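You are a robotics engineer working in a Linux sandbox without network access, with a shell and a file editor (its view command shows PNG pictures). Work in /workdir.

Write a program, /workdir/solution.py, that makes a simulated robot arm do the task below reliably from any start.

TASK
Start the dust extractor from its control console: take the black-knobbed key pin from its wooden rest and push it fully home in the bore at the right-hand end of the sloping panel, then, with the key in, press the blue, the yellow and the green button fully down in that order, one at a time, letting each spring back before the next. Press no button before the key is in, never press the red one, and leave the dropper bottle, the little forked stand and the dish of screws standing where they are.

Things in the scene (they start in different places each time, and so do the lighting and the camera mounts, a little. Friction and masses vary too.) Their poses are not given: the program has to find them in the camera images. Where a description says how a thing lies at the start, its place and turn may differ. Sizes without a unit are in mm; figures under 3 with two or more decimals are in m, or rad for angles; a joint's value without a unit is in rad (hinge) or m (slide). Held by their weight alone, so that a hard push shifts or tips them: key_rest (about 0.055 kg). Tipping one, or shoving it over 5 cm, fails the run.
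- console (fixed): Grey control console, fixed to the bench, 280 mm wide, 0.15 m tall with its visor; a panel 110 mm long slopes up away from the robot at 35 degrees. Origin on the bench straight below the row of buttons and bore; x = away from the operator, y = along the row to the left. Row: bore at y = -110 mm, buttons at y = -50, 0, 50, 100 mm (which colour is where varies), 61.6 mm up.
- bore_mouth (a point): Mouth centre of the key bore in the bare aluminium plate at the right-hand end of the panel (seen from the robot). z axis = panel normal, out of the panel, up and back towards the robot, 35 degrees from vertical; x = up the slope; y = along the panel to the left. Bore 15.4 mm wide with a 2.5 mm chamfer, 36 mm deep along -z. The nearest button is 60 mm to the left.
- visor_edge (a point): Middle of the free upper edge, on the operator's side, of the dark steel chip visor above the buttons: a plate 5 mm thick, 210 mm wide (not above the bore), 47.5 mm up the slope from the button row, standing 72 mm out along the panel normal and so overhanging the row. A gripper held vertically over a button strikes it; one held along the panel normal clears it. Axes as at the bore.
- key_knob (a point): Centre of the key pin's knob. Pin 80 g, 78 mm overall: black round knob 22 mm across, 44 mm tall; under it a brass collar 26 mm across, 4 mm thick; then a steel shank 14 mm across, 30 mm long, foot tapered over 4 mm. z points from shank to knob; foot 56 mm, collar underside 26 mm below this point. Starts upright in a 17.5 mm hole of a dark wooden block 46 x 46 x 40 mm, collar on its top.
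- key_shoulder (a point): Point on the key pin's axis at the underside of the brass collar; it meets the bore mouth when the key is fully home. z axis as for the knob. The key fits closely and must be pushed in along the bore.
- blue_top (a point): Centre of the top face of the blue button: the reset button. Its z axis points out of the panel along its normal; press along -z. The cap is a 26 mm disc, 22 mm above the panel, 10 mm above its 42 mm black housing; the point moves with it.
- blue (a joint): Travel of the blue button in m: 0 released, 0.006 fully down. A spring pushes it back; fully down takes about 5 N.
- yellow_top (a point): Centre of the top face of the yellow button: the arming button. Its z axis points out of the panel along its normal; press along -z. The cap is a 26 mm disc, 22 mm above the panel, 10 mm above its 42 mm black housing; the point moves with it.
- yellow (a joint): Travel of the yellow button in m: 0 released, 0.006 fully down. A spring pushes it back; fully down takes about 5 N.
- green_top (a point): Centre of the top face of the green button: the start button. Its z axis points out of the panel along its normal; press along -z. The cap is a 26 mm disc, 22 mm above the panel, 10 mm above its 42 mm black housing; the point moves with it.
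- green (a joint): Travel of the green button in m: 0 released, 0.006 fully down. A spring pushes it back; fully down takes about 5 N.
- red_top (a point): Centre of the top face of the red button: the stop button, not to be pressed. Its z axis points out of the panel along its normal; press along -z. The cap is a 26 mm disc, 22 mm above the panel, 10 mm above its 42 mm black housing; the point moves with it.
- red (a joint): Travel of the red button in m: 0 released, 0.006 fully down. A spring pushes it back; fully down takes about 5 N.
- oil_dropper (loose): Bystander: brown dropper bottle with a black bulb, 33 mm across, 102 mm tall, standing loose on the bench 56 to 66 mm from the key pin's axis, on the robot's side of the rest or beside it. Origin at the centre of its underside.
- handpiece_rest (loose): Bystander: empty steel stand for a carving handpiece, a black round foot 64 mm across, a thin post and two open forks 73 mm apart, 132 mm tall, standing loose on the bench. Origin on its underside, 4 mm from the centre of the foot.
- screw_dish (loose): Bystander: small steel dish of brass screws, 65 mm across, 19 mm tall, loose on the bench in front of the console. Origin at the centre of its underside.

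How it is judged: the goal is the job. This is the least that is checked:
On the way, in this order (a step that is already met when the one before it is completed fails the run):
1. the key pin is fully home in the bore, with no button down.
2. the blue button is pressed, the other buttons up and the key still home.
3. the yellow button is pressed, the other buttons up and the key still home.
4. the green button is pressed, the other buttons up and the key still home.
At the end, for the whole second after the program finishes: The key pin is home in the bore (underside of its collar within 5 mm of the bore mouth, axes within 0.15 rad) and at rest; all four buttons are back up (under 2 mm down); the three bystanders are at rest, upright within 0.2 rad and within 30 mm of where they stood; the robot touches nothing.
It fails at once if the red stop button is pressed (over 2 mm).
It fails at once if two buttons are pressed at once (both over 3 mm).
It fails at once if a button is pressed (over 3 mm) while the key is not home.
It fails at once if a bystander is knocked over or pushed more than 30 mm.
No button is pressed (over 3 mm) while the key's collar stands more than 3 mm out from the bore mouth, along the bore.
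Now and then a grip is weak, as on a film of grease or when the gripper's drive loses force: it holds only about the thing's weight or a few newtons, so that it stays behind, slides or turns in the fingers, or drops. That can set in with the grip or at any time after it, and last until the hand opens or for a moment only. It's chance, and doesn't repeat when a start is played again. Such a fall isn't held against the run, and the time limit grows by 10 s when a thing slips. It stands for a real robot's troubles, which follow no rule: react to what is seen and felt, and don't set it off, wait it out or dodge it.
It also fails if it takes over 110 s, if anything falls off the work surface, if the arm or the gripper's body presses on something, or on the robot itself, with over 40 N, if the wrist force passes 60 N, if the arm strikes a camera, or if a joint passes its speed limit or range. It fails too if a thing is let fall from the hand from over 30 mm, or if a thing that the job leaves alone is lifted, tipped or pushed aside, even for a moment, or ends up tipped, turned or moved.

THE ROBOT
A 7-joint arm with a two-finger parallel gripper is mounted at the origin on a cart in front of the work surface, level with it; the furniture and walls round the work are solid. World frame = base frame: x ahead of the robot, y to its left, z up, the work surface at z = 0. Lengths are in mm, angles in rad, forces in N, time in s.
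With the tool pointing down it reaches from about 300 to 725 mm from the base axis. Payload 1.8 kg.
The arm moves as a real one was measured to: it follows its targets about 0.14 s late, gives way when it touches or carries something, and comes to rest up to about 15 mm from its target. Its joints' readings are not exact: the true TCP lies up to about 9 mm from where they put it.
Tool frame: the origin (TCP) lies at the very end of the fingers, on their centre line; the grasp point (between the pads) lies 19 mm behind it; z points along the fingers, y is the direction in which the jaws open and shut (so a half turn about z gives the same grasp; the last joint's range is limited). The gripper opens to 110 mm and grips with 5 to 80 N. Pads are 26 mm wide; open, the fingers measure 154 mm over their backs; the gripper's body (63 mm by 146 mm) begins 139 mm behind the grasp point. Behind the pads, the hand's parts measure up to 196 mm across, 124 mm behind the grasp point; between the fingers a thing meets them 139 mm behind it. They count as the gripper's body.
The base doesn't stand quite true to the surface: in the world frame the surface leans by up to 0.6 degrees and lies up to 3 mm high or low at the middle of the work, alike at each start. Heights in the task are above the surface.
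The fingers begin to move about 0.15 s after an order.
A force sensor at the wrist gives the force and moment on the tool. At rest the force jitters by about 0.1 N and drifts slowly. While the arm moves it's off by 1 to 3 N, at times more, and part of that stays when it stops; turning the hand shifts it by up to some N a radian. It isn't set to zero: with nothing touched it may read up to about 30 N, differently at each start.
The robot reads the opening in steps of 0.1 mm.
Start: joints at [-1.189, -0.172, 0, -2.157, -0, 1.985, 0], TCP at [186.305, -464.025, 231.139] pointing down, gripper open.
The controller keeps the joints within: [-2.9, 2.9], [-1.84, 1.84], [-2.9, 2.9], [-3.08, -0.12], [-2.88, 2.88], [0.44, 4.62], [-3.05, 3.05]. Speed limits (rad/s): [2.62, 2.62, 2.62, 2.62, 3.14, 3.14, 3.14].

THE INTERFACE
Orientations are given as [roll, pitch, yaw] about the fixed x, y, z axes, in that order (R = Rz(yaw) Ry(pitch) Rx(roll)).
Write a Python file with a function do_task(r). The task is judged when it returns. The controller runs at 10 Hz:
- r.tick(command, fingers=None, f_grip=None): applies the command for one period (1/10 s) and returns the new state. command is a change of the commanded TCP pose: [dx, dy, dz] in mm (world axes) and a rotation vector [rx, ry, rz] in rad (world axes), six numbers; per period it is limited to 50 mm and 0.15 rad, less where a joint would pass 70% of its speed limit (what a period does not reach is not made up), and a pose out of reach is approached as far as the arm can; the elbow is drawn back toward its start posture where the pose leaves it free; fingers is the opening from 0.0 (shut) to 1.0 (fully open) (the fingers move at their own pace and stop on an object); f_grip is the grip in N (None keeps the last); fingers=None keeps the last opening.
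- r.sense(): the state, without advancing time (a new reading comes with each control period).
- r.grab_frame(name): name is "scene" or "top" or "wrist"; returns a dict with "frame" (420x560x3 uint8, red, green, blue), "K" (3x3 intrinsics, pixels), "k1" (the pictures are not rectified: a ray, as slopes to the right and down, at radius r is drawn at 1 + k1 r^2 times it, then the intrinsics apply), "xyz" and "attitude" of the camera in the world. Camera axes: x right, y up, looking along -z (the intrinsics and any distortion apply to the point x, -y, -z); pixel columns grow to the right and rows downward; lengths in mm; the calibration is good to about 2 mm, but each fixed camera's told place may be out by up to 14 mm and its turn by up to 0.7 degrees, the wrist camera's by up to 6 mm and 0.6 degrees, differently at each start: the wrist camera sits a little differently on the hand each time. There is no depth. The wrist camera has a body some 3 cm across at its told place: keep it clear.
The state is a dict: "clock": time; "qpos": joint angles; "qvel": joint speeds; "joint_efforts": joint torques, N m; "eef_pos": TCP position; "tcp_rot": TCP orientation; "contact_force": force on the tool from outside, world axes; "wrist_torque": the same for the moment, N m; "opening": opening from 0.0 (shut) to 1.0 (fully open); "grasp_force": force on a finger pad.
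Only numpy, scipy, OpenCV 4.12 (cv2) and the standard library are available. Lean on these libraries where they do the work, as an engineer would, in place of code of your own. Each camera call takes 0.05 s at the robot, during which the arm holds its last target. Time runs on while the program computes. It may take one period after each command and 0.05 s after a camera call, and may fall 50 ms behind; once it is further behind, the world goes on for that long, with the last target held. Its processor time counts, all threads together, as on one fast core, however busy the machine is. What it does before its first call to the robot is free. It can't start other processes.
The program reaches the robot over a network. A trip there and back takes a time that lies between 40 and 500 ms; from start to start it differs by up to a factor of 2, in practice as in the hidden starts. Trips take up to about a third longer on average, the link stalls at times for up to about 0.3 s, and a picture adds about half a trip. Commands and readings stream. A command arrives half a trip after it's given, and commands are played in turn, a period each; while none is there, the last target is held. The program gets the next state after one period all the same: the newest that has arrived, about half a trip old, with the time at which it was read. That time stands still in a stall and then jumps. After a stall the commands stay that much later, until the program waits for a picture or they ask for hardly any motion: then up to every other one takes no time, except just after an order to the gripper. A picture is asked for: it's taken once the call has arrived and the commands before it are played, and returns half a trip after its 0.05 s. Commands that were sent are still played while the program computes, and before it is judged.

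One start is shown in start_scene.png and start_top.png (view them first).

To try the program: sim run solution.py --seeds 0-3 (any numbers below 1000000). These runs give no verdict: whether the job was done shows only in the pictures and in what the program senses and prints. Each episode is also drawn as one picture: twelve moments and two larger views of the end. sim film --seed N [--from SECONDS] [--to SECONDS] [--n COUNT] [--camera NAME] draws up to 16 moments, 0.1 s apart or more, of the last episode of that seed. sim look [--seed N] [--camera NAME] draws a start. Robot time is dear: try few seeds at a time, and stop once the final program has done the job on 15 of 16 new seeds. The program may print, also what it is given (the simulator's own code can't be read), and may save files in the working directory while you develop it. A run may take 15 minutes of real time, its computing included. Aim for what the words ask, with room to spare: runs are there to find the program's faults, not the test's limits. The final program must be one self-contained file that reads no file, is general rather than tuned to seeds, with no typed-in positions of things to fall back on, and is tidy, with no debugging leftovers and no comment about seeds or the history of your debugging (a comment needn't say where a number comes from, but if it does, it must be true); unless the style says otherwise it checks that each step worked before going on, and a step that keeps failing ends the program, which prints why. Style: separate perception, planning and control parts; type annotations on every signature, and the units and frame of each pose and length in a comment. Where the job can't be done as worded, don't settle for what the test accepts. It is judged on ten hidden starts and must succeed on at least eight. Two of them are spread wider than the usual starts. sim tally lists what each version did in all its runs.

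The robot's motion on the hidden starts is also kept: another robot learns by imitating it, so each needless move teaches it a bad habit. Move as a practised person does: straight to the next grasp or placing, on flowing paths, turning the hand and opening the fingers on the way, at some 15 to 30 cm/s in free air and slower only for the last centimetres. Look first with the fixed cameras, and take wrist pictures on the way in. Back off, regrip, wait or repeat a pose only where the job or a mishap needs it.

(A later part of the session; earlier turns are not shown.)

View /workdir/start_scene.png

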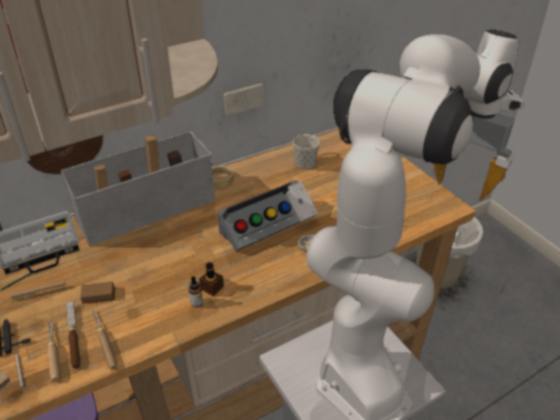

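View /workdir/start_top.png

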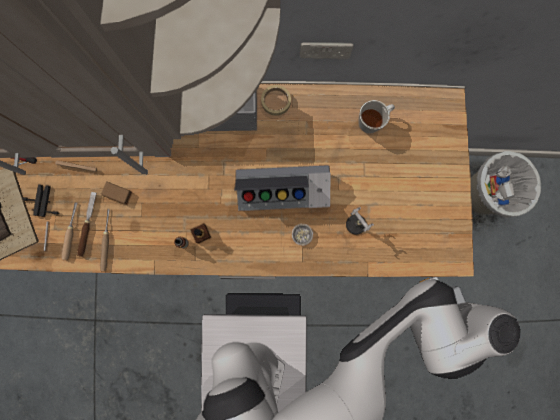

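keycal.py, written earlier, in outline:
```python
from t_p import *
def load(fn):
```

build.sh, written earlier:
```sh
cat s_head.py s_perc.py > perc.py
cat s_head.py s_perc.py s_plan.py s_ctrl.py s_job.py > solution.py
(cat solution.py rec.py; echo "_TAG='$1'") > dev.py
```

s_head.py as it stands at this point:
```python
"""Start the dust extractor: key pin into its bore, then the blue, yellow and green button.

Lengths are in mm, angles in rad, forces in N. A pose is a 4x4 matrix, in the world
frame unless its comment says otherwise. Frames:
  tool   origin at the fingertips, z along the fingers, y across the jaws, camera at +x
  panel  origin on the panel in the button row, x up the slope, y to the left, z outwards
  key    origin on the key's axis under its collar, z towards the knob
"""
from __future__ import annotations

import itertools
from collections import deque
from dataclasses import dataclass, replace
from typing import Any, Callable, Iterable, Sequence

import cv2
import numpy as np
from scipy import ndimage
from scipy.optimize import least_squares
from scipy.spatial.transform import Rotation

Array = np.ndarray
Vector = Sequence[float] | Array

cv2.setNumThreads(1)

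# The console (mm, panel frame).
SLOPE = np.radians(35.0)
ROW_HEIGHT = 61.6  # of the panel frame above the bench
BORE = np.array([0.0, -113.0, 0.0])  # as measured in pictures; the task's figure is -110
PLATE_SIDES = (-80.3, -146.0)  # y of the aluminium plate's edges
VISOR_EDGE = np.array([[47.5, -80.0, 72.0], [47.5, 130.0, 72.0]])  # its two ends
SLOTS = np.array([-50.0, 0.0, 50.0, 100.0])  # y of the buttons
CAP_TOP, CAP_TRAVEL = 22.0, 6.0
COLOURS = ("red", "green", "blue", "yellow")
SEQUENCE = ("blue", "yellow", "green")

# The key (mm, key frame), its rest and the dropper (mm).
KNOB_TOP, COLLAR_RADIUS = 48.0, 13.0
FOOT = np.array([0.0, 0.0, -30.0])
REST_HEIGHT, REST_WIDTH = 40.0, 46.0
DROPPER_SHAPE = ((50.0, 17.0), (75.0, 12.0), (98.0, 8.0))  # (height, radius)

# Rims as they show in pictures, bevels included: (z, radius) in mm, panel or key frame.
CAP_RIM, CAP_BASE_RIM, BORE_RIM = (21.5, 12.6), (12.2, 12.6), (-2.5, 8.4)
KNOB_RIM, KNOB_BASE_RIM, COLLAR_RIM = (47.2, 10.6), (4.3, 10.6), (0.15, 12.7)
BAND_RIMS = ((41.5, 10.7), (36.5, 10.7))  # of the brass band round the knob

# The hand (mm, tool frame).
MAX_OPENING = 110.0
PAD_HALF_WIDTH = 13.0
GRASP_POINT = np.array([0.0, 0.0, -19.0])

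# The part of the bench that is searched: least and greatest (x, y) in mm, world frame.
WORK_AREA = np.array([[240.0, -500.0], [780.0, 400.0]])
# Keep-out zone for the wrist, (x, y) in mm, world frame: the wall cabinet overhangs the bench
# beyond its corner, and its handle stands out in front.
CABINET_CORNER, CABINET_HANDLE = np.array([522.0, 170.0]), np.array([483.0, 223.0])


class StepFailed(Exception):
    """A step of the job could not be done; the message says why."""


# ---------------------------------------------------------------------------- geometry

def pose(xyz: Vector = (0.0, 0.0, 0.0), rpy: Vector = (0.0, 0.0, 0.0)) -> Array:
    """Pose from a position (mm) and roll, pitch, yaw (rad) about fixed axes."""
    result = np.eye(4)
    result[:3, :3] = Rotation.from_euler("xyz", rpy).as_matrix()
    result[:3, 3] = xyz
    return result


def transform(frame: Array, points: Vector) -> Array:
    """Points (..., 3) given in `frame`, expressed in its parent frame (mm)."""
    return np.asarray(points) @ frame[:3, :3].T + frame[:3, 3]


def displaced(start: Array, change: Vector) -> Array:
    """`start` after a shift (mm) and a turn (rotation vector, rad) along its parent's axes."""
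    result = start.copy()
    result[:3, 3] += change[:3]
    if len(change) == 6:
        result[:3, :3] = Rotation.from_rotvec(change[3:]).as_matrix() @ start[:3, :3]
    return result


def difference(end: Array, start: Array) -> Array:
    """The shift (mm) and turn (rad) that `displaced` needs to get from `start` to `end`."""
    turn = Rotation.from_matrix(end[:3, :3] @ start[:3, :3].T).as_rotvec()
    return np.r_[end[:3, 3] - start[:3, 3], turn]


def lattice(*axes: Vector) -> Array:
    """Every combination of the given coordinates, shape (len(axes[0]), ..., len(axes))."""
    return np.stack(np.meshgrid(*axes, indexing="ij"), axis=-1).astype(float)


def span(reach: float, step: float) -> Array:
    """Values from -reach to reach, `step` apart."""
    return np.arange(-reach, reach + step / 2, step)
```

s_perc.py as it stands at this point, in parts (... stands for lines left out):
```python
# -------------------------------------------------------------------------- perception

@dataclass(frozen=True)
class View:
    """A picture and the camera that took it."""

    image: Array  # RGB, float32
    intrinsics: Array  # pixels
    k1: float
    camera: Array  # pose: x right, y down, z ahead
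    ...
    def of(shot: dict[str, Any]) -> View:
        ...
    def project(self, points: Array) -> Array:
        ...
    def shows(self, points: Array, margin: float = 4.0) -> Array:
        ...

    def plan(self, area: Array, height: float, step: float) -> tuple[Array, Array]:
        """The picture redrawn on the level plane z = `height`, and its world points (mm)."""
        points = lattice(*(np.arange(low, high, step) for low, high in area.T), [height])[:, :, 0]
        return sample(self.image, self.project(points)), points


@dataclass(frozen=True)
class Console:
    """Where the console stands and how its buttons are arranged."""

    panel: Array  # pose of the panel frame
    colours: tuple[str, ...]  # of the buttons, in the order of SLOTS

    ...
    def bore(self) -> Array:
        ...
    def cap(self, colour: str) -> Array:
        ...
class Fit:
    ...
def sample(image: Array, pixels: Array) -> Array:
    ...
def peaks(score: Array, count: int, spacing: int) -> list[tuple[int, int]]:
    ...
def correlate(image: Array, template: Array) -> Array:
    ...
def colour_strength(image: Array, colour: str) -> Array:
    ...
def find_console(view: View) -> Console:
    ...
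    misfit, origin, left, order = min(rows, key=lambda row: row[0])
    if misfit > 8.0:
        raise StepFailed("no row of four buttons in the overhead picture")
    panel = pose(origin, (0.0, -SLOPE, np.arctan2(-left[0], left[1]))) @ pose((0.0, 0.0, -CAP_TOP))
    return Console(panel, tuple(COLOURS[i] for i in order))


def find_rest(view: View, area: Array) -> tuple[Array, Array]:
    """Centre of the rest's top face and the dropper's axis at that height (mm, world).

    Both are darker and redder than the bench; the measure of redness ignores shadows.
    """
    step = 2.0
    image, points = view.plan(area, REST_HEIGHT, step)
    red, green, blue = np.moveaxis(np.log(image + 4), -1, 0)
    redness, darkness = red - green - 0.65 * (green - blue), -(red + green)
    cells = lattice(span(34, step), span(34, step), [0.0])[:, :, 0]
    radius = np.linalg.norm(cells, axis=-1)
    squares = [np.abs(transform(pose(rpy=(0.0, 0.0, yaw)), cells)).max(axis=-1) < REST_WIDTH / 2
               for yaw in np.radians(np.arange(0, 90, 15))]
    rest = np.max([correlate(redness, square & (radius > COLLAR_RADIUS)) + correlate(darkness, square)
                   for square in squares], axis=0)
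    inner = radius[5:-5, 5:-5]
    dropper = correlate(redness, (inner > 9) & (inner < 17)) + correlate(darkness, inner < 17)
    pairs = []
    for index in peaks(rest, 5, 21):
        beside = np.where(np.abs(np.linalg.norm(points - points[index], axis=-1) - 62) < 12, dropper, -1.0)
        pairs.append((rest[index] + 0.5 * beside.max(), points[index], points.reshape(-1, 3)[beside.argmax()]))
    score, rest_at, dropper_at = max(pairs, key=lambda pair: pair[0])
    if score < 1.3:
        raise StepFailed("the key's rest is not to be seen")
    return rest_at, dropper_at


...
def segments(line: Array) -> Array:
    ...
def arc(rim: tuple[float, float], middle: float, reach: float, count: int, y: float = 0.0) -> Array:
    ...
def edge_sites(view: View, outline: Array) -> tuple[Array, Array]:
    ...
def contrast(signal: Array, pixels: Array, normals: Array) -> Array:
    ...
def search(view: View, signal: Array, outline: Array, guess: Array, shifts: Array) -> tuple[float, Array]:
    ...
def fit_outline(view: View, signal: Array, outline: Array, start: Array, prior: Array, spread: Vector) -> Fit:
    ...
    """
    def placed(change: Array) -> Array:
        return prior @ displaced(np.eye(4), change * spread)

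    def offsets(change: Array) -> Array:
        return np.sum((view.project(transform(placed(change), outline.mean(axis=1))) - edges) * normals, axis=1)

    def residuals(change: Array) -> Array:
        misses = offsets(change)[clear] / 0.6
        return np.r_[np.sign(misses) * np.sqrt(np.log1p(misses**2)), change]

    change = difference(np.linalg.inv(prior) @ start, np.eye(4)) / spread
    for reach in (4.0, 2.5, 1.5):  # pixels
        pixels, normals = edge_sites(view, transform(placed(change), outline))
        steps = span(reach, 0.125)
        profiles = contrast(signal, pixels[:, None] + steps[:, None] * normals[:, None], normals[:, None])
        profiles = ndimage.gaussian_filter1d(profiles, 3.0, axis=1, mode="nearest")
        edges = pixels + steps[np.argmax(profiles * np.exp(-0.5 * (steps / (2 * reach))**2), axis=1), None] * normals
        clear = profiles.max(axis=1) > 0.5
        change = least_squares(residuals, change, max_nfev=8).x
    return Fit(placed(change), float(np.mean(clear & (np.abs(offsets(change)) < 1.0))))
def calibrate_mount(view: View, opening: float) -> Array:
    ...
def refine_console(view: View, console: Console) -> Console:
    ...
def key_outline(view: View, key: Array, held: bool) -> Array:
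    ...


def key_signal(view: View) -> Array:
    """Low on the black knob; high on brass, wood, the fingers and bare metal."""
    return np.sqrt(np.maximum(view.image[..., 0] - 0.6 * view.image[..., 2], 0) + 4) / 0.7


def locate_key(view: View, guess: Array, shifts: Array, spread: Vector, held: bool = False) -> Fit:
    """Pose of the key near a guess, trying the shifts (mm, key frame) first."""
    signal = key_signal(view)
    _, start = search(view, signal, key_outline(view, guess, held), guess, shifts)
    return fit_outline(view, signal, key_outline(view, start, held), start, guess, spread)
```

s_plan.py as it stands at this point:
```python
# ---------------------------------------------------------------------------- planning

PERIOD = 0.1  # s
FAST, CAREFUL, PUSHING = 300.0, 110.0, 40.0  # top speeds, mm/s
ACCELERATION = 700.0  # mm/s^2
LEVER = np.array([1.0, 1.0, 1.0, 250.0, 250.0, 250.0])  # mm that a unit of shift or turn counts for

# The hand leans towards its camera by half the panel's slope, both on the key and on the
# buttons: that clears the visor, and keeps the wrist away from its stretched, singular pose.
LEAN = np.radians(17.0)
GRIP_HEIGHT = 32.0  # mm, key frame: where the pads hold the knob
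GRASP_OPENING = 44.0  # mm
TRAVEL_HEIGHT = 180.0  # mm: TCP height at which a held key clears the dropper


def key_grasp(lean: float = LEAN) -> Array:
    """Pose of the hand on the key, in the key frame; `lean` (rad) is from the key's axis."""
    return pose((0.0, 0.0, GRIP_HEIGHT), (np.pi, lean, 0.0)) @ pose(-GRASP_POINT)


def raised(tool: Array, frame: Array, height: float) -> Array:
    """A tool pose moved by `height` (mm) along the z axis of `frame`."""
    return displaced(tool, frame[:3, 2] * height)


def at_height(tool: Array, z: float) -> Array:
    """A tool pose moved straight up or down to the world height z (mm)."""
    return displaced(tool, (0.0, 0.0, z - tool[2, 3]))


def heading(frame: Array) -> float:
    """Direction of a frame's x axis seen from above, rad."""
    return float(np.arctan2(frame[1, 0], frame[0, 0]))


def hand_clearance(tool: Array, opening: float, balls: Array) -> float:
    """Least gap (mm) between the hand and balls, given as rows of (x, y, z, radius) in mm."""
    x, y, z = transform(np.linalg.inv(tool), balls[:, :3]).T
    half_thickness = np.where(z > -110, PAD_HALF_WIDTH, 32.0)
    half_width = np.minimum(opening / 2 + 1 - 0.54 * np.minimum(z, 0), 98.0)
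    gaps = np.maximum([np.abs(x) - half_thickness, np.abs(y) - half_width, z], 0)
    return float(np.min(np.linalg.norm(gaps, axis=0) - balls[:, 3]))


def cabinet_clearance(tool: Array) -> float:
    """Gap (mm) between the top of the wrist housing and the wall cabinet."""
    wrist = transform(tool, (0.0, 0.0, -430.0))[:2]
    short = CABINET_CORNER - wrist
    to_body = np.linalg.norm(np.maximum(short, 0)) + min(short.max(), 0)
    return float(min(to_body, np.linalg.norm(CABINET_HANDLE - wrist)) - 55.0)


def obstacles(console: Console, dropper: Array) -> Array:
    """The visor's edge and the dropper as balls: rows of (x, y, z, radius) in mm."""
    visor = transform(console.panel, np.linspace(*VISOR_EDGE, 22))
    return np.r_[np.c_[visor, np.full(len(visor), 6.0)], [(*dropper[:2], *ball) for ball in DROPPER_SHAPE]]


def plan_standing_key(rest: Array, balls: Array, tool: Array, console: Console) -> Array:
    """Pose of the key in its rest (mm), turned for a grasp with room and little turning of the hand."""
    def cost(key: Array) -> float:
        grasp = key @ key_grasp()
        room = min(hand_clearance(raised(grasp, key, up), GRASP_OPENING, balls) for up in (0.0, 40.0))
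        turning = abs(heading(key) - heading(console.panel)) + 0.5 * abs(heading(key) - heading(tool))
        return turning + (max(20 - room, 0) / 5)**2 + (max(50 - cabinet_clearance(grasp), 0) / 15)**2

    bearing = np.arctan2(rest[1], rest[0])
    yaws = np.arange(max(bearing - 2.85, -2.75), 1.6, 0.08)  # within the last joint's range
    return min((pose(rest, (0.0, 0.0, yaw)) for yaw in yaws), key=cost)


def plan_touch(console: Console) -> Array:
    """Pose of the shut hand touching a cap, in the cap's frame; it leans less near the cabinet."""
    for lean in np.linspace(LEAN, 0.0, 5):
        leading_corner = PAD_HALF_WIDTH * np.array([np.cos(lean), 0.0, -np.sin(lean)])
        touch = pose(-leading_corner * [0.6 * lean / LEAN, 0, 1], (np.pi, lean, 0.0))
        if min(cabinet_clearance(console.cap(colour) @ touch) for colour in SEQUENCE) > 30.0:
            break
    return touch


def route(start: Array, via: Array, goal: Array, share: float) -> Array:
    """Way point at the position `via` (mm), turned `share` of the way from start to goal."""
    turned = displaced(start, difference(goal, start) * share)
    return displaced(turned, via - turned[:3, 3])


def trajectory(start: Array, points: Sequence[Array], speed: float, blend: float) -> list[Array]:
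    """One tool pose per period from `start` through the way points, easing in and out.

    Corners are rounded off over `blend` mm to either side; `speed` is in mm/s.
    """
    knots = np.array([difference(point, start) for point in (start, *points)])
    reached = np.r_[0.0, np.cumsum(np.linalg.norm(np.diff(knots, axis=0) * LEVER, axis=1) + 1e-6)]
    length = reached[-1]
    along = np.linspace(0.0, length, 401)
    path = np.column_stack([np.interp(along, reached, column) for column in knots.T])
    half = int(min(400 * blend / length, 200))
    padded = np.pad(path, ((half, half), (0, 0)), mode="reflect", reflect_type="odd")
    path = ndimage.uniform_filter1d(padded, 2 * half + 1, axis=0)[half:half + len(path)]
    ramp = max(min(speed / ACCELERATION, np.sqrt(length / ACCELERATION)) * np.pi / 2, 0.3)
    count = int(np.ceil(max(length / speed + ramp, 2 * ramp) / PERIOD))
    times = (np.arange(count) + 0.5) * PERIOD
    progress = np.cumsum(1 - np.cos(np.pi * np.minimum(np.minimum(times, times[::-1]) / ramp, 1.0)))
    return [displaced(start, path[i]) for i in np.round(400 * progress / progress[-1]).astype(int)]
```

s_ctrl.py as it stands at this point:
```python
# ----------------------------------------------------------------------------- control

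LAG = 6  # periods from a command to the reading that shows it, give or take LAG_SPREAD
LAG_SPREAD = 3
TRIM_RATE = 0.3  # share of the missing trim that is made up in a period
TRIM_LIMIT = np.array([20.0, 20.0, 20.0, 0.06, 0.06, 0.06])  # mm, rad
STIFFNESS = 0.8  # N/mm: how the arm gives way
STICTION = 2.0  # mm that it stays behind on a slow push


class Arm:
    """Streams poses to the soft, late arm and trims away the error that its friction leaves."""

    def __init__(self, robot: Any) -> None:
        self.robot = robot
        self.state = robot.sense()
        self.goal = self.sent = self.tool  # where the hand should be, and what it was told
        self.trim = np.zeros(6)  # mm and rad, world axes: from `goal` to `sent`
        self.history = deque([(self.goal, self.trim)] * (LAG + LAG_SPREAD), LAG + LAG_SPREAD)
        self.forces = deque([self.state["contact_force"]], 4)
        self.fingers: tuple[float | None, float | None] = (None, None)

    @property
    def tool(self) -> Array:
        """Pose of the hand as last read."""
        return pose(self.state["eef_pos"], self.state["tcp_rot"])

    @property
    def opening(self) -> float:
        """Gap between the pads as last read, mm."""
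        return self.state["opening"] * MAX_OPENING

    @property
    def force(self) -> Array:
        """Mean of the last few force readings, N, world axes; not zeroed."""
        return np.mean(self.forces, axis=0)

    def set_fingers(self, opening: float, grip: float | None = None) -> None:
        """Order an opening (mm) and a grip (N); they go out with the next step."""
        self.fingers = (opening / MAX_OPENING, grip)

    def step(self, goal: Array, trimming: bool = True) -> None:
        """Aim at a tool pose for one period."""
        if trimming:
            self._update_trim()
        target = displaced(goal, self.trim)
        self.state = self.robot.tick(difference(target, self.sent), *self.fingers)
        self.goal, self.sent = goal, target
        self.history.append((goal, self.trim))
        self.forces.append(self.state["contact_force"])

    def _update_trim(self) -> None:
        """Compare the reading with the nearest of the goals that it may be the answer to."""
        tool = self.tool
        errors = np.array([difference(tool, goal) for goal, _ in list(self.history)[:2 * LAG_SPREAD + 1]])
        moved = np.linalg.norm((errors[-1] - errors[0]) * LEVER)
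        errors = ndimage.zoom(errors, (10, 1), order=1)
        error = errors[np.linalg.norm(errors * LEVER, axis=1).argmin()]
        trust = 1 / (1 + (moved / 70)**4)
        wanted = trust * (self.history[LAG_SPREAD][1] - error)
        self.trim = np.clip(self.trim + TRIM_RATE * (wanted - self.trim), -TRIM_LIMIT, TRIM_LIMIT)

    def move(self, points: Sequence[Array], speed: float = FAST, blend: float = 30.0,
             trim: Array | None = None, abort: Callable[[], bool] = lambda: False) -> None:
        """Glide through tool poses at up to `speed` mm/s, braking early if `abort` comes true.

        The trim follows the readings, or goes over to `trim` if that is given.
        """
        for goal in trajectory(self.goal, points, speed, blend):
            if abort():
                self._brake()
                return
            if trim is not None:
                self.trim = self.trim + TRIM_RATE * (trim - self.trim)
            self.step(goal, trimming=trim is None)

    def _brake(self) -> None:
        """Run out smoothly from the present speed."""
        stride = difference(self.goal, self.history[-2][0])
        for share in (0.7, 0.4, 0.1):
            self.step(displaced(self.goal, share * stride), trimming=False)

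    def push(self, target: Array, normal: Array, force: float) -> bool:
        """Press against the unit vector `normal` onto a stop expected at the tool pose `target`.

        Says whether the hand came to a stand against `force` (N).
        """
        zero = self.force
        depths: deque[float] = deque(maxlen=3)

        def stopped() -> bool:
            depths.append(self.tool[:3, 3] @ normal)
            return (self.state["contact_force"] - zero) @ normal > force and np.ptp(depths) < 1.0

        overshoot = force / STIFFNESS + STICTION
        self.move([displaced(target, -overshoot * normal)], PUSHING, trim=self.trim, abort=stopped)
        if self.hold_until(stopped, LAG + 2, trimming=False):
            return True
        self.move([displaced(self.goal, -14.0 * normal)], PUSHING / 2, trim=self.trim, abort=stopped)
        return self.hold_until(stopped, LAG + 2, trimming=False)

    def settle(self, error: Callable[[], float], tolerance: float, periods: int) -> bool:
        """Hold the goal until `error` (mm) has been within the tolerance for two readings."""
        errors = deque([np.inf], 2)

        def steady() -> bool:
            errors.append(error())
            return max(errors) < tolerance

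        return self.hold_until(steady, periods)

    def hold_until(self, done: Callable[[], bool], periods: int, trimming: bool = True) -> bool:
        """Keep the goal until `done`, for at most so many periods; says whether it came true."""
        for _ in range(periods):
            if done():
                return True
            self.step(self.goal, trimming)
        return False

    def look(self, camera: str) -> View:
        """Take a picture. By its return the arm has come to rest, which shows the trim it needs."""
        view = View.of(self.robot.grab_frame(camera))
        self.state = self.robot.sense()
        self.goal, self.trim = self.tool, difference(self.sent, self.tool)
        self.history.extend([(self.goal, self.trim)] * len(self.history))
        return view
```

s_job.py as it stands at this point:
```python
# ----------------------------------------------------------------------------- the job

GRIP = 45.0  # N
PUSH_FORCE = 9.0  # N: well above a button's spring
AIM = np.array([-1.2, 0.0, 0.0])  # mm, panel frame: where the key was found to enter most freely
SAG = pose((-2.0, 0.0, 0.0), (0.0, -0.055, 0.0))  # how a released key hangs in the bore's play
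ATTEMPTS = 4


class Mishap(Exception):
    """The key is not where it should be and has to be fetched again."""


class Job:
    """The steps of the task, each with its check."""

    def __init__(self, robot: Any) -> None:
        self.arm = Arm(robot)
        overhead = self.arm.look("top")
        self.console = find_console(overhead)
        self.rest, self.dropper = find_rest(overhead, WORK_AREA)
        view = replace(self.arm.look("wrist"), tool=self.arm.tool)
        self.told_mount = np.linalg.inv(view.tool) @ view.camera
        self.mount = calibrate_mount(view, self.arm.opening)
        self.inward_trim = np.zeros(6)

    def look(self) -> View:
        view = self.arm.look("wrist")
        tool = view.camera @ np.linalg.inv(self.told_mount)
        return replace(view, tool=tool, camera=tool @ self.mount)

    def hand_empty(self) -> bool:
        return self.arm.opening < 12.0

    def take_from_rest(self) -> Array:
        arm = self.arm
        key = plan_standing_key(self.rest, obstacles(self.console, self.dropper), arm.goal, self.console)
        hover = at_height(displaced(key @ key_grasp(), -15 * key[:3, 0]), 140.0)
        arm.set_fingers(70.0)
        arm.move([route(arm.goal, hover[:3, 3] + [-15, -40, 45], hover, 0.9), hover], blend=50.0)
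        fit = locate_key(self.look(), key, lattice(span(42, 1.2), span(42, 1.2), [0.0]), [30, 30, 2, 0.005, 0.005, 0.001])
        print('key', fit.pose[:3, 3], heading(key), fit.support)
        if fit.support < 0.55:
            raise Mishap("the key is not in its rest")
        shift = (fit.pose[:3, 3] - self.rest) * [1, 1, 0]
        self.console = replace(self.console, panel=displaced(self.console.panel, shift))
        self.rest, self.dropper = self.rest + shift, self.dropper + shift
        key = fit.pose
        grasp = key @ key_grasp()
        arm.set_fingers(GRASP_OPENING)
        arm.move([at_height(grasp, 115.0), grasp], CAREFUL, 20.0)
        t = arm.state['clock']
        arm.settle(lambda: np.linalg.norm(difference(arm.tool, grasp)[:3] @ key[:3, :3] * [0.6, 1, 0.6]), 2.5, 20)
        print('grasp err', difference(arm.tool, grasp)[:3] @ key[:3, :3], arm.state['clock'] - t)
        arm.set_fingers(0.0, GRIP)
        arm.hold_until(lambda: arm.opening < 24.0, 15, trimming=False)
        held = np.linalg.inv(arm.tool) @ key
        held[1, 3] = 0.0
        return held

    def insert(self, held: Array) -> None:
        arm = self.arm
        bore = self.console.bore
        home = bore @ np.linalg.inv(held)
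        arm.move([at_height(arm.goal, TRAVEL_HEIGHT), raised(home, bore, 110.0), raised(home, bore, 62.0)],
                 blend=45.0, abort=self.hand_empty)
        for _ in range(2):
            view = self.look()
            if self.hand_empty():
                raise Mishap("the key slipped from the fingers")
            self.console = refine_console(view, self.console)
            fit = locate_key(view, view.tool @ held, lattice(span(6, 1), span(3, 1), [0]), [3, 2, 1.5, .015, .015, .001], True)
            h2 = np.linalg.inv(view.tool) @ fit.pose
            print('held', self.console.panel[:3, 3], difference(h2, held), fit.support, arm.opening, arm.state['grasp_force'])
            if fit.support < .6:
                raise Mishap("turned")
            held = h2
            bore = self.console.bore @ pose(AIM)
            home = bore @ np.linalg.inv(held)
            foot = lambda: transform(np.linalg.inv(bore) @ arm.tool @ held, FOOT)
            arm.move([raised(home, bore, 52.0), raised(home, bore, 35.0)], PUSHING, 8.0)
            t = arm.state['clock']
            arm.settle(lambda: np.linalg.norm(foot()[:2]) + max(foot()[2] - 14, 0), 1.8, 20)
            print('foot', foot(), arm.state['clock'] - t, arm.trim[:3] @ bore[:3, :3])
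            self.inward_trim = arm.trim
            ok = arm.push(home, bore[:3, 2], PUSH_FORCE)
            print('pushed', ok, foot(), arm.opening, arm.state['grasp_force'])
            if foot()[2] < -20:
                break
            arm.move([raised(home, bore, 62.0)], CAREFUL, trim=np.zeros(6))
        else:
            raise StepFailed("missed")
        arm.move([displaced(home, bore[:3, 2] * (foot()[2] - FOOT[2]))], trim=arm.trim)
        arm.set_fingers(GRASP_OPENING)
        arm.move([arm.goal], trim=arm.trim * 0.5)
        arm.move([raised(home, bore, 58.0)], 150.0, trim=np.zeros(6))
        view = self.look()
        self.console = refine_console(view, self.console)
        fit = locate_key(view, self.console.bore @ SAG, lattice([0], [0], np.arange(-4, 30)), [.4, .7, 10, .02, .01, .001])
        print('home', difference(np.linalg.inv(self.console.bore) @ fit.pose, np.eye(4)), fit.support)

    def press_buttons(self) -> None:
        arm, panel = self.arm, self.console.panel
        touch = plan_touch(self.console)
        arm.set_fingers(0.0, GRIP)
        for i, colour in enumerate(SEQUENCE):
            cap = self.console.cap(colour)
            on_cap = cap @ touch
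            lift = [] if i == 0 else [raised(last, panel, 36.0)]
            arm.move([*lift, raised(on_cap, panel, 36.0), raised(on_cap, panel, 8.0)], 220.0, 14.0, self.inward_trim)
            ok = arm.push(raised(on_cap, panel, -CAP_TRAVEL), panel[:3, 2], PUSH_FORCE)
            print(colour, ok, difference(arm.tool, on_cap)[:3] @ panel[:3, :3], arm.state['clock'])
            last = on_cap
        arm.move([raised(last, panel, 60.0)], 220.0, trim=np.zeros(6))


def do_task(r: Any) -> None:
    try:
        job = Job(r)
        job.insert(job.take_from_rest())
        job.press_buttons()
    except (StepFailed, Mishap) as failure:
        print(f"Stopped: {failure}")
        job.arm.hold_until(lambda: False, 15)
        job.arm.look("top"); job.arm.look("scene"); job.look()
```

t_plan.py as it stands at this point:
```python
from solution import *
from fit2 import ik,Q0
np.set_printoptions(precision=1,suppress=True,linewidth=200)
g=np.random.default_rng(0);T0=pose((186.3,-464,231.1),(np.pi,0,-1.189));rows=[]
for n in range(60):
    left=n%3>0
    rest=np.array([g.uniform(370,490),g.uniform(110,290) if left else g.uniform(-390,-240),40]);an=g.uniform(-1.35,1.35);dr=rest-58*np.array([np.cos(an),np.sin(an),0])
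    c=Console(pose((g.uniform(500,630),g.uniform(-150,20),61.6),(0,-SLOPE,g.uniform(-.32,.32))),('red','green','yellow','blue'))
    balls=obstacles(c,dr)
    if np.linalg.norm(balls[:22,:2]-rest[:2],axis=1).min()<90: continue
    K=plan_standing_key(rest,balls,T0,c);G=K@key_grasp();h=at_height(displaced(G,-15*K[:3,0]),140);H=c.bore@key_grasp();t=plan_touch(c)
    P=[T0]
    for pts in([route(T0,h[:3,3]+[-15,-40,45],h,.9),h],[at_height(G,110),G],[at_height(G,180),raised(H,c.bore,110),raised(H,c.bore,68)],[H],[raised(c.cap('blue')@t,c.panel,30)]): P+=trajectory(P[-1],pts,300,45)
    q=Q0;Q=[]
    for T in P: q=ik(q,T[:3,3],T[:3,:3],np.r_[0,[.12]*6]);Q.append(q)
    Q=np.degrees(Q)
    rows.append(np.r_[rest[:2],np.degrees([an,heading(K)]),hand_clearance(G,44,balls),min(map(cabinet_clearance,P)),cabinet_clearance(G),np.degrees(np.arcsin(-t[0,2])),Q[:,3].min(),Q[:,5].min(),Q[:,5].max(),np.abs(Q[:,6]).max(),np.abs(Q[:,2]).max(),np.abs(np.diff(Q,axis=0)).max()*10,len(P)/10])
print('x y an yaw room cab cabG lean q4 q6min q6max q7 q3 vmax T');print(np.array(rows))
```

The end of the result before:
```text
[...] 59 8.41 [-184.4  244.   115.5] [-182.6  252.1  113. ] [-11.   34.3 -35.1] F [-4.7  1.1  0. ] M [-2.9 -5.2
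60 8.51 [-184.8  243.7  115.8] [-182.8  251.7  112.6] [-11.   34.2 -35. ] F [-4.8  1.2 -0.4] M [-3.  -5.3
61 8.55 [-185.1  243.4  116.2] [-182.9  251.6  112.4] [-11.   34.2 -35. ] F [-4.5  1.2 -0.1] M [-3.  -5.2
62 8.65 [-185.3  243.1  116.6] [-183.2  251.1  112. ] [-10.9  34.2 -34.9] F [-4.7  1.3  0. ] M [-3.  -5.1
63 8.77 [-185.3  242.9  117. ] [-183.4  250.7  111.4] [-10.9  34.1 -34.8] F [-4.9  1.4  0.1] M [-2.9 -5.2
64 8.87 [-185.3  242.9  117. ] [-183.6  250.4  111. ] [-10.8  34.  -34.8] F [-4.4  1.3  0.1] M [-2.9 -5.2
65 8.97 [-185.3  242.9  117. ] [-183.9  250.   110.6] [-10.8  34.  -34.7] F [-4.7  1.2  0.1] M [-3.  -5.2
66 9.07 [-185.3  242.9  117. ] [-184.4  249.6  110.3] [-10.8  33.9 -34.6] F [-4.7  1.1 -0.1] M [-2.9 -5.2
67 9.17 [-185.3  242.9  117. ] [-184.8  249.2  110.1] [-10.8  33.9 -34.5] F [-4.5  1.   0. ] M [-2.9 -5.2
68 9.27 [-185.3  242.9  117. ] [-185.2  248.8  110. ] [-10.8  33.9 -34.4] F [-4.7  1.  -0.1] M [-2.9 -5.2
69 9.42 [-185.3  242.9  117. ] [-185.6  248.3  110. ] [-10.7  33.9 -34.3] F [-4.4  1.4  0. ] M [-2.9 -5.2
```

```bash
cd /workdir; cat > t_bias.py <<'E'
from keycal import *
import glob
for fn in sorted(glob.glob('data/[bc]_*.pkl')):
    log,pics,V=load(fn)
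    if len(V)<4: continue
    c0=find_console(V[0]);rest,dr=find_rest(V[0],WORK_AREA)
    k=locate_key(V[2],pose(rest),lattice(span(42,1.2),span(42,1.2),[0.]),[30,30,2,.005,.005,.001]).pose[:3,3]
    c=refine_console(V[3],c0)
    print(fn,rest[:2],(k-rest)[:2],'bore',c.bore[:3,3],(c.bore-c0.bore)[:2,3],'diff',((c.bore-c0.bore)[:3,3]-(k-rest))[:2],round(np.degrees(difference(c.panel,c0.panel)[5]),1))
E
python3 t_bias.py
```

```text
data/b_3699.pkl [464. 130.] [ 7.02 18.68] bore [ 616.67 -277.14   63.96] [ 3.55 10.25] diff [-3.47 -8.43] 0.4
data/b_6867.pkl [426. 130.] [5.87 7.78] bore [ 536.23 -118.53   63.13] [6.31 3.03] diff [ 0.44 -4.76] 0.3
data/b_b205.pkl [ 376. -334.] [ 19.84 -15.3 ] bore [ 550.88 -233.14   63.5 ] [18.86 -3.73] diff [-0.98 11.57] 1.1
data/c_5766.pkl [460. 142.] [-7.77 -0.35] bore [ 657.23 -244.13   64.1 ] [-8.13 -5.03] diff [-0.36 -4.69] 0.7
data/c_ad48.pkl [428. 246.] [ 4.65 11.91] bore [ 592.87 -214.6    63.49] [1.19 0.33] diff [ -3.47 -11.58] 0.4
data/c_bdcb.pkl [ 394. -248.] [  6.45 -15.35] bore [ 562.15 -149.18   62.94] [ 4.02 -7.95] diff [-2.43  7.4 ] 0.5
data/c_c3ea.pkl [ 356. -280.] [4.82 3.5 ] bore [ 617.67 -225.91   63.97] [6.94 3.62] diff [2.12 0.12] 0.6
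data/c_ebbb.pkl [ 478. -310.] [ -5.62 -12.29] bore [ 603.32 -173.16   63.24] [-10.9   -7.61] diff [-5.28  4.68] -0.3
data/c_f5d8.pkl [ 392. -324.] [  7.42 -12.87] bore [ 587.52 -221.6    63.28] [ 6.54 -4.5 ] diff [-0.88  8.37] 0.2
data/c_ff01.pkl [396. 168.] [23.56  8.59] bore [ 566.73 -218.87   62.89] [20.42  1.94] diff [-3.14 -6.65] -0.2
```

```bash
cd /workdir; python3 - <<'E'
s=open('s_head.py').read()
a=s.index('# Keep-out zone');b=s.index('class StepFailed')
s=s[:a]+'''# Keep-out zone for the wrist: the wall cabinet with its handle and corner shelves, which
# overhangs the bench from about 460 mm up. Outline as (x, y) in mm, world frame.
CABINET = np.array([(522, 700), (522, 235), (481, 232), (481, 216), (522, 213), (522, 170), (565, 155),
                    (576, 100), (605, 44), (665, -6), (742, -42), (870, -60), (870, 700)], np.float32)


'''+s[b:]
open('s_head.py','w').write(s)

s=open('s_perc.py').read()
s=s.replace('''        change = least_squares(residuals, change, max_nfev=8).x
''','''        change = change + least_squares(residuals, np.zeros(6), max_nfev=8).x
''').replace('''    def residuals(change: Array) -> Array:
        misses = offsets(change)[clear] / 0.6
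        return np.r_[np.sign(misses) * np.sqrt(np.log1p(misses**2)), change]
''','''    def residuals(update: Array) -> Array:
        misses = offsets(change + update)[clear] / 0.6
        return np.r_[np.sign(misses) * np.sqrt(np.log1p(misses**2)), change + update]
''')
s=s.replace('''def find_rest(view: View, area: Array) -> tuple[Array, Array]:
    """Centre of the rest's top face and the dropper's axis at that height (mm, world).
''','''def find_rest(view: View) -> tuple[Array, Array]:
    """Points on the axes of the rest and of the dropper, level with the rest's top (mm, world).
''').replace("image, points = view.plan(area, REST_HEIGHT, step)","image, points = view.plan(WORK_AREA, REST_HEIGHT / 4, step)  # low down, as the block's sides show too")
s=s.replace("    return rest_at, dropper_at","    return np.r_[rest_at[:2], REST_HEIGHT], np.r_[dropper_at[:2], REST_HEIGHT]")
a=s.index('def locate_key')
s=s[:a]+'''def locate_key(view: View, guess: Array, shifts: Array, spread: Vector, held: bool = False) -> Fit:
    """Pose of the key near a guess, trying the shifts (mm, key frame) first."""
    signal = key_signal(view)
    _, start = search(view, signal, key_outline(view, guess, held), guess, shifts)
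    return fit_outline(view, signal, key_outline(view, start, held), start, guess, spread)


def locate_standing_key(view: View, guess: Array) -> Array | None:
    """Pose of the key upright in its rest, within 4 cm of the guess; None if it is not there."""
    fit = locate_key(view, guess, lattice(span(42, 1.2), span(42, 1.2), [0.0]), [30, 30, 2, 0.005, 0.005, 0.001])
    return fit.pose if fit.support > 0.6 else None


def locate_held_key(view: View, held: Array) -> Array | None:
    """Pose of the key in the tool frame, where it was last at `held`; None if it is not seen."""
    expected = view.tool @ held
    fit = locate_key(view, expected, lattice(span(4, 1), span(2, 1), [0.0]), [3, 2, 1.5, 0.015, 0.015, 0.001], True)
    if fit.support < 0.75:  # it has slid or turned between the pads
        signal, shifts = key_signal(view), lattice(span(12, 0.75), span(1, 1), np.arange(-28, 9, 4))
        turned = [expected @ pose((0.0, 0.0, GRIP_HEIGHT), (0.0, tilt, 0.0)) @ pose((0.0, 0.0, -GRIP_HEIGHT))
                  for tilt in span(0.8, 0.05)]
        found = sorted((search(view, signal, key_outline(view, key, True), key, shifts) for key in turned),
                       key=lambda match: -match[0])
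        fits = [fit_outline(view, signal, key_outline(view, key, True), key, key, [4, 1, 6, 0.015, 0.1, 0.001])
                for _, key in found[:4]]
        fit = max([fit, *fits], key=lambda each: each.support)
    return np.linalg.inv(view.tool) @ fit.pose if fit.support > 0.5 else None


def key_protrusion(view: View, console: Console) -> float | None:
    """How far (mm) the released key's collar stands out from the bore; None if it is not in it."""
    seated = console.bore @ KEY_SAG
    fit = locate_key(view, seated, lattice(span(1, 1), span(1, 1), np.arange(-3, 27)), [0.4, 0.7, 10, 0.02, 0.01, 0.001])
    return float((np.linalg.inv(seated) @ fit.pose)[2, 3]) if fit.support > 0.6 else None


'''
s=s.replace('''@dataclass(frozen=True)
class View:''','''# How the released key hangs in the bore's play, as seen in pictures: pose in the bore's frame.
KEY_SAG = pose((-2.4, 0.0, 1.2), (0.0, -0.06, 0.0))


@dataclass(frozen=True)
class View:''')
open('s_perc.py','w').write(s)

s=open('s_head.py').read().replace("GRASP_POINT = np.array([0.0, 0.0, -19.0])","GRASP_POINT = np.array([0.0, 0.0, -19.0])").replace("KNOB_TOP, COLLAR_RADIUS = 48.0, 13.0\n","KNOB_TOP, COLLAR_RADIUS = 48.0, 13.0\nGRIP_HEIGHT = 32.0  # where the pads hold the knob\n");open('s_head.py','w').write(s)
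s=open('s_plan.py').read().replace("GRIP_HEIGHT = 32.0  # mm, key frame: where the pads hold the knob\n","")
a=s.index("    wrist = transform(tool, (0.0, 0.0, -430.0))");b=s.index("def obstacles")
s=s[:a]+'''    x, y, _ = transform(tool, (0.0, 0.0, -430.0))
    return -cv2.pointPolygonTest(CABINET, (x, y), True) - 55.0


'''+s[b:]
s=s.replace("300.0, 110.0, 40.0","300.0, 110.0, 32.0")
open('s_plan.py','w').write(s)

s=open('s_ctrl.py').read()
a=s.index('    def step(');b=s.index('    def look(')
s=s[:a]+'''    def step(self, goal: Array, trim: Array | None = None, contact: Array | None = None) -> None:
        """Aim at a tool pose for one period.

        The trim goes over to `trim` if that is given. Otherwise it follows the readings,
        except along the unit vector `contact`, where the hand may be held up.
        """
        wanted = self._needed_trim(contact) if trim is None else trim
        self.trim = np.clip(self.trim + TRIM_RATE * (wanted - self.trim), -TRIM_LIMIT, TRIM_LIMIT)
        target = displaced(goal, self.trim)
        self.state = self.robot.tick(difference(target, self.sent), *self.fingers)
        self.goal, self.sent = goal, target
        self.history.append((goal, self.trim))
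        self.forces.append(self.state["contact_force"])

    def _needed_trim(self, contact: Array | None) -> Array:
        """Compare the reading with the nearest of the goals that it may be the answer to."""
        tool = self.tool
        errors = np.array([difference(tool, goal) for goal, _ in list(self.history)[:2 * LAG_SPREAD + 1]])
        trust = 1 / (1 + (np.linalg.norm((errors[-1] - errors[0]) * LEVER) / 70)**4)  # none at speed
        errors = ndimage.zoom(errors, (10, 1), order=1)
        error = errors[np.linalg.norm(errors * LEVER, axis=1).argmin()]
        if contact is not None:
            error[:3] -= (error[:3] @ contact) * contact
        return trust * (self.history[LAG_SPREAD][1] - error)

    def move(self, points: Sequence[Array], speed: float = FAST, blend: float = 30.0, trim: Array | None = None,
             contact: Array | None = None, abort: Callable[[], bool] = lambda: False) -> bool:
        """Glide through tool poses at up to `speed` mm/s; brakes and says False if `abort` comes true."""
        for goal in trajectory(self.goal, points, speed, blend):
            if abort():
                stride = difference(self.goal, self.history[-2][0])
                for share in (0.6, 0.25):
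                    self.step(displaced(self.goal, share * stride), self.trim)
                return False
            self.step(goal, trim, contact)
        return True

    def hold_until(self, done: Callable[[], bool], periods: int, trim: Array | None = None,
                   contact: Array | None = None) -> bool:
        """Keep the goal until `done`, for at most so many periods; says whether it came true."""
        for _ in range(periods):
            if done():
                return True
            self.step(self.goal, trim, contact)
        return False

    def push(self, points: Sequence[Array], normal: Array, force: float, zero: Array, speed: float = PUSHING) -> bool:
        """Go slowly through tool poses and press, against the unit vector `normal`, on a stop at the last.

        Says whether the hand came to a stand against `force` (N) over the reading `zero`.
        """
        depths: deque[float] = deque(maxlen=3)

        def stopped() -> bool:
            depths.append(self.tool[:3, 3] @ normal)
            return (self.state["contact_force"] - zero) @ normal > force and np.ptp(depths) < 1.0

        beyond = displaced(points[-1], -(force / STIFFNESS + STICTION) * normal)
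        for path in ([*points[:-1], beyond], [displaced(beyond, -14.0 * normal)]):
            if (not self.move(path, speed, 8.0, contact=normal, abort=stopped)
                    or self.hold_until(stopped, LAG + 2, contact=normal)):
                return True
        return False

'''+s[b:]
s=s.replace("STICTION = 2.0","STICTION = 4.0")
open('s_ctrl.py','w').write(s)
E
cat > s_job.py <<'E'
# ----------------------------------------------------------------------------- the job

GRIP = 45.0  # N
PUSH_FORCE = 9.0  # N: well above a button's spring
NO_TRIM = np.zeros(6)
INWARD_TRIM = np.array([8.0, 0.0, -1.0])  # mm, panel frame: what friction takes on the way in
AIMS = (-1.2, -4.0, 1.6)  # mm up the slope from the bore's centre, for one try after the other
LOOK_HEIGHT = 62.0  # mm out from the seated pose, where the pictures at the bore are taken
ATTEMPTS = 4


class KeyLost(Exception):
    """The key has left the fingers, or has to be taken afresh; the message says how."""


class Job:
    """The steps of the task, each with its check."""

    def __init__(self, robot: Any) -> None:
        """Survey the bench from above and calibrate the wrist camera on the fingers."""
        self.arm = Arm(robot)
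        overhead = self.arm.look("top")
        self.console = find_console(overhead)
        self.rest, self.dropper = find_rest(overhead)  # mm
        view = replace(self.arm.look("wrist"), tool=self.arm.tool)
        self.told_mount = np.linalg.inv(view.tool) @ view.camera  # camera pose, tool frame
        self.mount = calibrate_mount(view, self.arm.opening)

    def run(self) -> None:
        """Do the whole job."""
        for _ in range(ATTEMPTS):
            try:
                self.insert(self.take_from_rest())
                break
            except KeyLost as mishap:
                print(f"Fetching the key again: {mishap}")
        else:
            raise StepFailed("the key would not stay in the fingers")
        self.press_buttons()

    def look(self) -> View:
        """Wrist picture with the calibrated camera pose."""
        view = self.arm.look("wrist")
        tool = view.camera @ np.linalg.inv(self.told_mount)
        return replace(view, tool=tool, camera=tool @ self.mount)

    def hand_empty(self) -> bool:
        """Whether the fingers have shut on nothing."""
        return self.arm.opening < 12.0

    def inward_trim(self) -> Array:
        """Trim (mm and rad, world axes) for moving towards the panel."""
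        return np.r_[self.console.panel[:3, :3] @ INWARD_TRIM, 0.0, 0.0, 0.0]

    def take_from_rest(self) -> Array:
        """Grasp the standing key; returns its pose in the tool frame."""
        arm = self.arm
        key = plan_standing_key(self.rest, obstacles(self.console, self.dropper), arm.goal, self.console)
        hover = at_height(displaced(key @ key_grasp(), -15 * key[:3, 0]), 140.0)
        arm.set_fingers(70.0)
        arm.move(transfer(arm.goal, hover), blend=50.0)
        key = locate_standing_key(self.look(), key)
        if key is None:
            raise StepFailed("the key is not in its rest")
        print('key', key[:3, 3], heading(key), cabinet_clearance(hover))
        shift = (key[:3, 3] - self.rest) * [1, 1, 0]  # the overhead camera's error is much the same everywhere
        self.console = replace(self.console, panel=displaced(self.console.panel, shift))
        self.rest, self.dropper = self.rest + shift, self.dropper + shift
        grasp = key @ key_grasp()
        arm.set_fingers(GRASP_OPENING)
        arm.move([at_height(grasp, 115.0), grasp], CAREFUL, 20.0)
        return self.close_on(key, grasp)

    def close_on(self, key: Array, grasp: Array) -> Array:
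        """Shut the fingers once they arrive at `grasp`; returns the key's pose in the tool frame."""
        arm = self.arm
        t = arm.state['clock']
        arm.hold_until(lambda: bool(np.all(np.abs((np.linalg.inv(grasp) @ arm.tool)[:3, 3]) < [6, 3, 20])), 15)
        arm.set_fingers(0.0, GRIP)
        arm.hold_until(lambda: arm.opening < 24.0, 20, arm.trim)
        print('grasp err', (np.linalg.inv(grasp) @ arm.tool)[:3, 3], arm.state['clock'] - t)
        held = np.linalg.inv(arm.tool) @ key
        held[1, 3] = 0.0  # the jaws centre it
        return held

    def insert(self, held: Array) -> None:
        """Carry the key, whose pose in the tool frame is `held`, to the bore and push it home."""
        arm = self.arm
        bore = self.console.bore
        home = bore @ np.linalg.inv(held)
        arm.move([at_height(arm.goal, TRAVEL_HEIGHT), raised(home, bore, 110.0), raised(home, bore, LOOK_HEIGHT)],
                 blend=45.0, trim=self.inward_trim(), abort=self.hand_empty)
        for aim in AIMS:
            view = self.look()
            if self.hand_empty():
                raise KeyLost("it slipped from the fingers")
            c = refine_console(view, self.console); print('console', c.panel[:3, 3], difference(c.bore, self.console.bore)[:3]); self.console = c
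            h2 = locate_held_key(view, held)
            if h2 is None:
                raise StepFailed("turned")
            print('held', difference(h2, held), arm.opening, arm.state['grasp_force'])
            held = h2
            if self.seat(self.console.bore @ pose((aim, 0.0, 0.0)), held, PUSH_FORCE):
                break
        else:
            raise StepFailed("the key would not go into the bore")
        view = self.look()
        self.console = refine_console(view, self.console)
        print('home', key_protrusion(view, self.console))

    def seat(self, socket: Array, held: Array, force: float) -> bool:
        """Push the held key into a hole, let go if it went in, and back off; says whether it did.

        `socket` is the key's pose when seated, `held` its pose in the tool frame.
        """
        arm, normal, zero = self.arm, socket[:3, 2], self.arm.force
        home = socket @ np.linalg.inv(held)

        def standing_out() -> float:
            return float(difference(arm.tool, home)[:3] @ normal)

        arm.push([raised(home, socket, 52.0), home], normal, force, zero)
        print('pushed', transform(np.linalg.inv(socket) @ arm.tool @ held, FOOT), arm.trim[:3] @ socket[:3, :3])
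        if standing_out() > 10.0:  # it caught on the rim: ease off, so that it can slide to the middle
            caught = standing_out()
            arm.move([raised(home, socket, caught - 4.0)], CAREFUL, contact=normal)
            arm.hold_until(lambda: standing_out() < caught - 2.0, 12, contact=normal)
            arm.push([home], normal, force, zero)
            print('pushed again', transform(np.linalg.inv(socket) @ arm.tool @ held, FOOT))
        seated = standing_out() < 10.0
        arm.move([raised(home, socket, standing_out())], trim=arm.trim)  # take the load off
        if seated:
            arm.set_fingers(GRASP_OPENING)
        arm.move([raised(home, socket, LOOK_HEIGHT)], 150.0, trim=NO_TRIM)
        return seated

    def press_buttons(self) -> None:
        """Press the buttons in their order with the shut fingertips, then withdraw."""
        arm, panel = self.arm, self.console.panel
        touch = plan_touch(self.console)
        arm.set_fingers(0.0, GRIP)
        lift: list[Array] = []
        zero = arm.force
        for colour in SEQUENCE:
            on_cap = self.console.cap(colour) @ touch
            arm.move([*lift, raised(on_cap, panel, 38.0), raised(on_cap, panel, 6.0)], 220.0, 14.0, self.inward_trim())
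            ok = arm.push([raised(on_cap, panel, -CAP_TRAVEL)], panel[:3, 2], PUSH_FORCE, zero, 45.0)
            print(colour, ok, difference(arm.tool, on_cap)[:3] @ panel[:3, :3], (arm.state['contact_force'] - zero) @ panel[:3, :3], arm.state['clock'])
            lift = [raised(on_cap, panel, 38.0)]
        arm.move([raised(on_cap, panel, 60.0)], 220.0, trim=NO_TRIM)


def do_task(r: Any) -> None:
    try:
        job = Job(r)
        job.run()
    except StepFailed as failure:
        print(f"Stopped: {failure}")
        job.arm.hold_until(lambda: False, 15)
        job.arm.look("top"); job.arm.look("scene"); job.look()
E
python3 - <<'E'
s=open('/workdir/s_plan.py').read()
a=s.index('def route');b=s.index('def trajectory')
s=s[:a]+'''def transfer(start: Array, goal: Array) -> list[Array]:
    """Way points that take the hand from `start` to `goal` above everything on the bench."""
    change = difference(goal, start)
    distance = np.linalg.norm(change[:2])
    if distance < 80.0:
        return [goal]
    descent = at_height(displaced(start, change * (1 - 50.0 / distance)), max(TRAVEL_HEIGHT, goal[2, 3]))
    return [at_height(start, max(TRAVEL_HEIGHT, start[2, 3])), descent, goal]


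'''+s[b:]
open('/workdir/s_plan.py','w').write(s)
E
sh build.sh d; sed -i 's/\[route(T0,h\[:3,3\]+\[-15,-40,45\],h,.9),h\]/transfer(T0,h)/; s/uniform(500,630)/uniform(530,660)/; s/uniform(370,490)/uniform(350,500)/; s/uniform(110,290)/uniform(100,280)/' t_plan.py; python3 t_plan.py | tr -d '[]' | awk 'NR==1 || $5<13 || $6<30'
sed -i 's/find_rest(V\[0\],WORK_AREA)/find_rest(V[0])/' t_bias.py; cat >> t_bias.py <<'E'
    if len(V)>4:
        v=V[-1];c=refine_console(v,c);print('     prot',key_protrusion(v,c),c.bore[:3,3])
E
python3 t_bias.py
```

```text
x y an yaw room cab cabG lean q4 q6min q6max q7 q3 vmax T
  441.   231.3    6.7 -135.6   15.3   21.1   88.4   -0.  -154.4  109.2  167.8  130.4   68.8   97.6   10.7
  470.3  266.2  -36.2 -101.7   12.2    6.7   21.    17.  -149.2  107.9  157.6  109.2   47.1   81.5   10.9
  482.2  191.9  -24.1  -86.6   12.8   33.4   36.1   12.8 -145.1  108.4  161.4   85.9   35.7   69.6   10.1
  482.   246.2   26.  -127.1   20.8   27.3   42.    17.  -150.4  109.9  161.1  135.6   61.1   79.1   11. 
  448.3  264.5  -67.3 -100.7   15.6   20.7   33.7   17.  -150.7  107.1  159.   107.4   47.5   73.4   10.6
  484.5  205.   -71.1  -94.5   19.1   28.5   41.9   17.  -145.9  108.7  158.2   94.6   39.    82.6   10.4
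data/b_3699.pkl [468. 134.] [ 3.01 14.7 ] bore [ 616.67 -277.14   63.96] [ 3.55 10.25] diff [ 0.54 -4.45] 0.4
     prot 0.06323654617051488 [ 616.22 -276.93   62.98]
data/b_6867.pkl [428. 134.] [3.85 3.8 ] bore [ 536.23 -118.53   63.13] [6.31 3.03] diff [ 2.45 -0.77] 0.3
     prot -0.13052328816525005 [ 535.87 -118.46   62.58]
data/b_b205.pkl [ 378. -340.] [17.84 -9.3 ] bore [ 550.88 -233.14   63.5 ] [18.86 -3.73] diff [1.02 5.57] 1.1
     prot 0.30096650291579863 [ 550.66 -232.92   63.34]
data/c_5766.pkl [464. 146.] [-11.76  -4.35] bore [ 657.23 -244.13   64.1 ] [-8.13 -5.03] diff [ 3.63 -0.69] 0.7
     prot 0.23901888309399055 [ 656.48 -244.12   64.01]
data/c_ad48.pkl [430. 252.] [2.65 5.92] bore [ 592.87 -214.6    63.49] [1.19 0.33] diff [-1.47 -5.59] 0.4
     prot -0.17597532694441043 [ 592.46 -214.64   62.76]
data/c_bdcb.pkl [ 396. -252.] [  4.45 -11.36] bore [ 562.15 -149.18   62.94] [ 4.02 -7.95] diff [-0.44  3.4 ] 0.5
     prot -0.5198111402057748 [ 561.82 -148.95   62.67]
data/c_c3ea.pkl [ 356. -284.] [4.81 7.51] bore [ 617.67 -225.91   63.97] [6.94 3.62] diff [ 2.13 -3.88] 0.6
     prot 0.0019365855505952823 [ 617.28 -225.56   63.39]
data/c_ebbb.pkl [ 482. -316.] [-9.66 -6.28] bore [ 603.32 -173.16   63.24] [-10.9   -7.61] diff [-1.24 -1.33] -0.3
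     prot 0.15078422458941532 [ 603.04 -173.01   63.08]
data/c_f5d8.pkl [ 394. -330.] [ 5.4  -6.86] bore [ 587.52 -221.6    63.28] [ 6.54 -4.5 ] diff [1.14 2.36] 0.2
     prot -0.01274593081149078 [ 587.24 -221.38   63.18]
data/c_ff01.pkl [398. 172.] [21.56  4.6 ] bore [ 566.73 -218.87   62.89] [20.42  1.94] diff [-1.14 -2.66] -0.2
     prot -0.47957902528270324 [ 565.63 -218.69   63.92]
```

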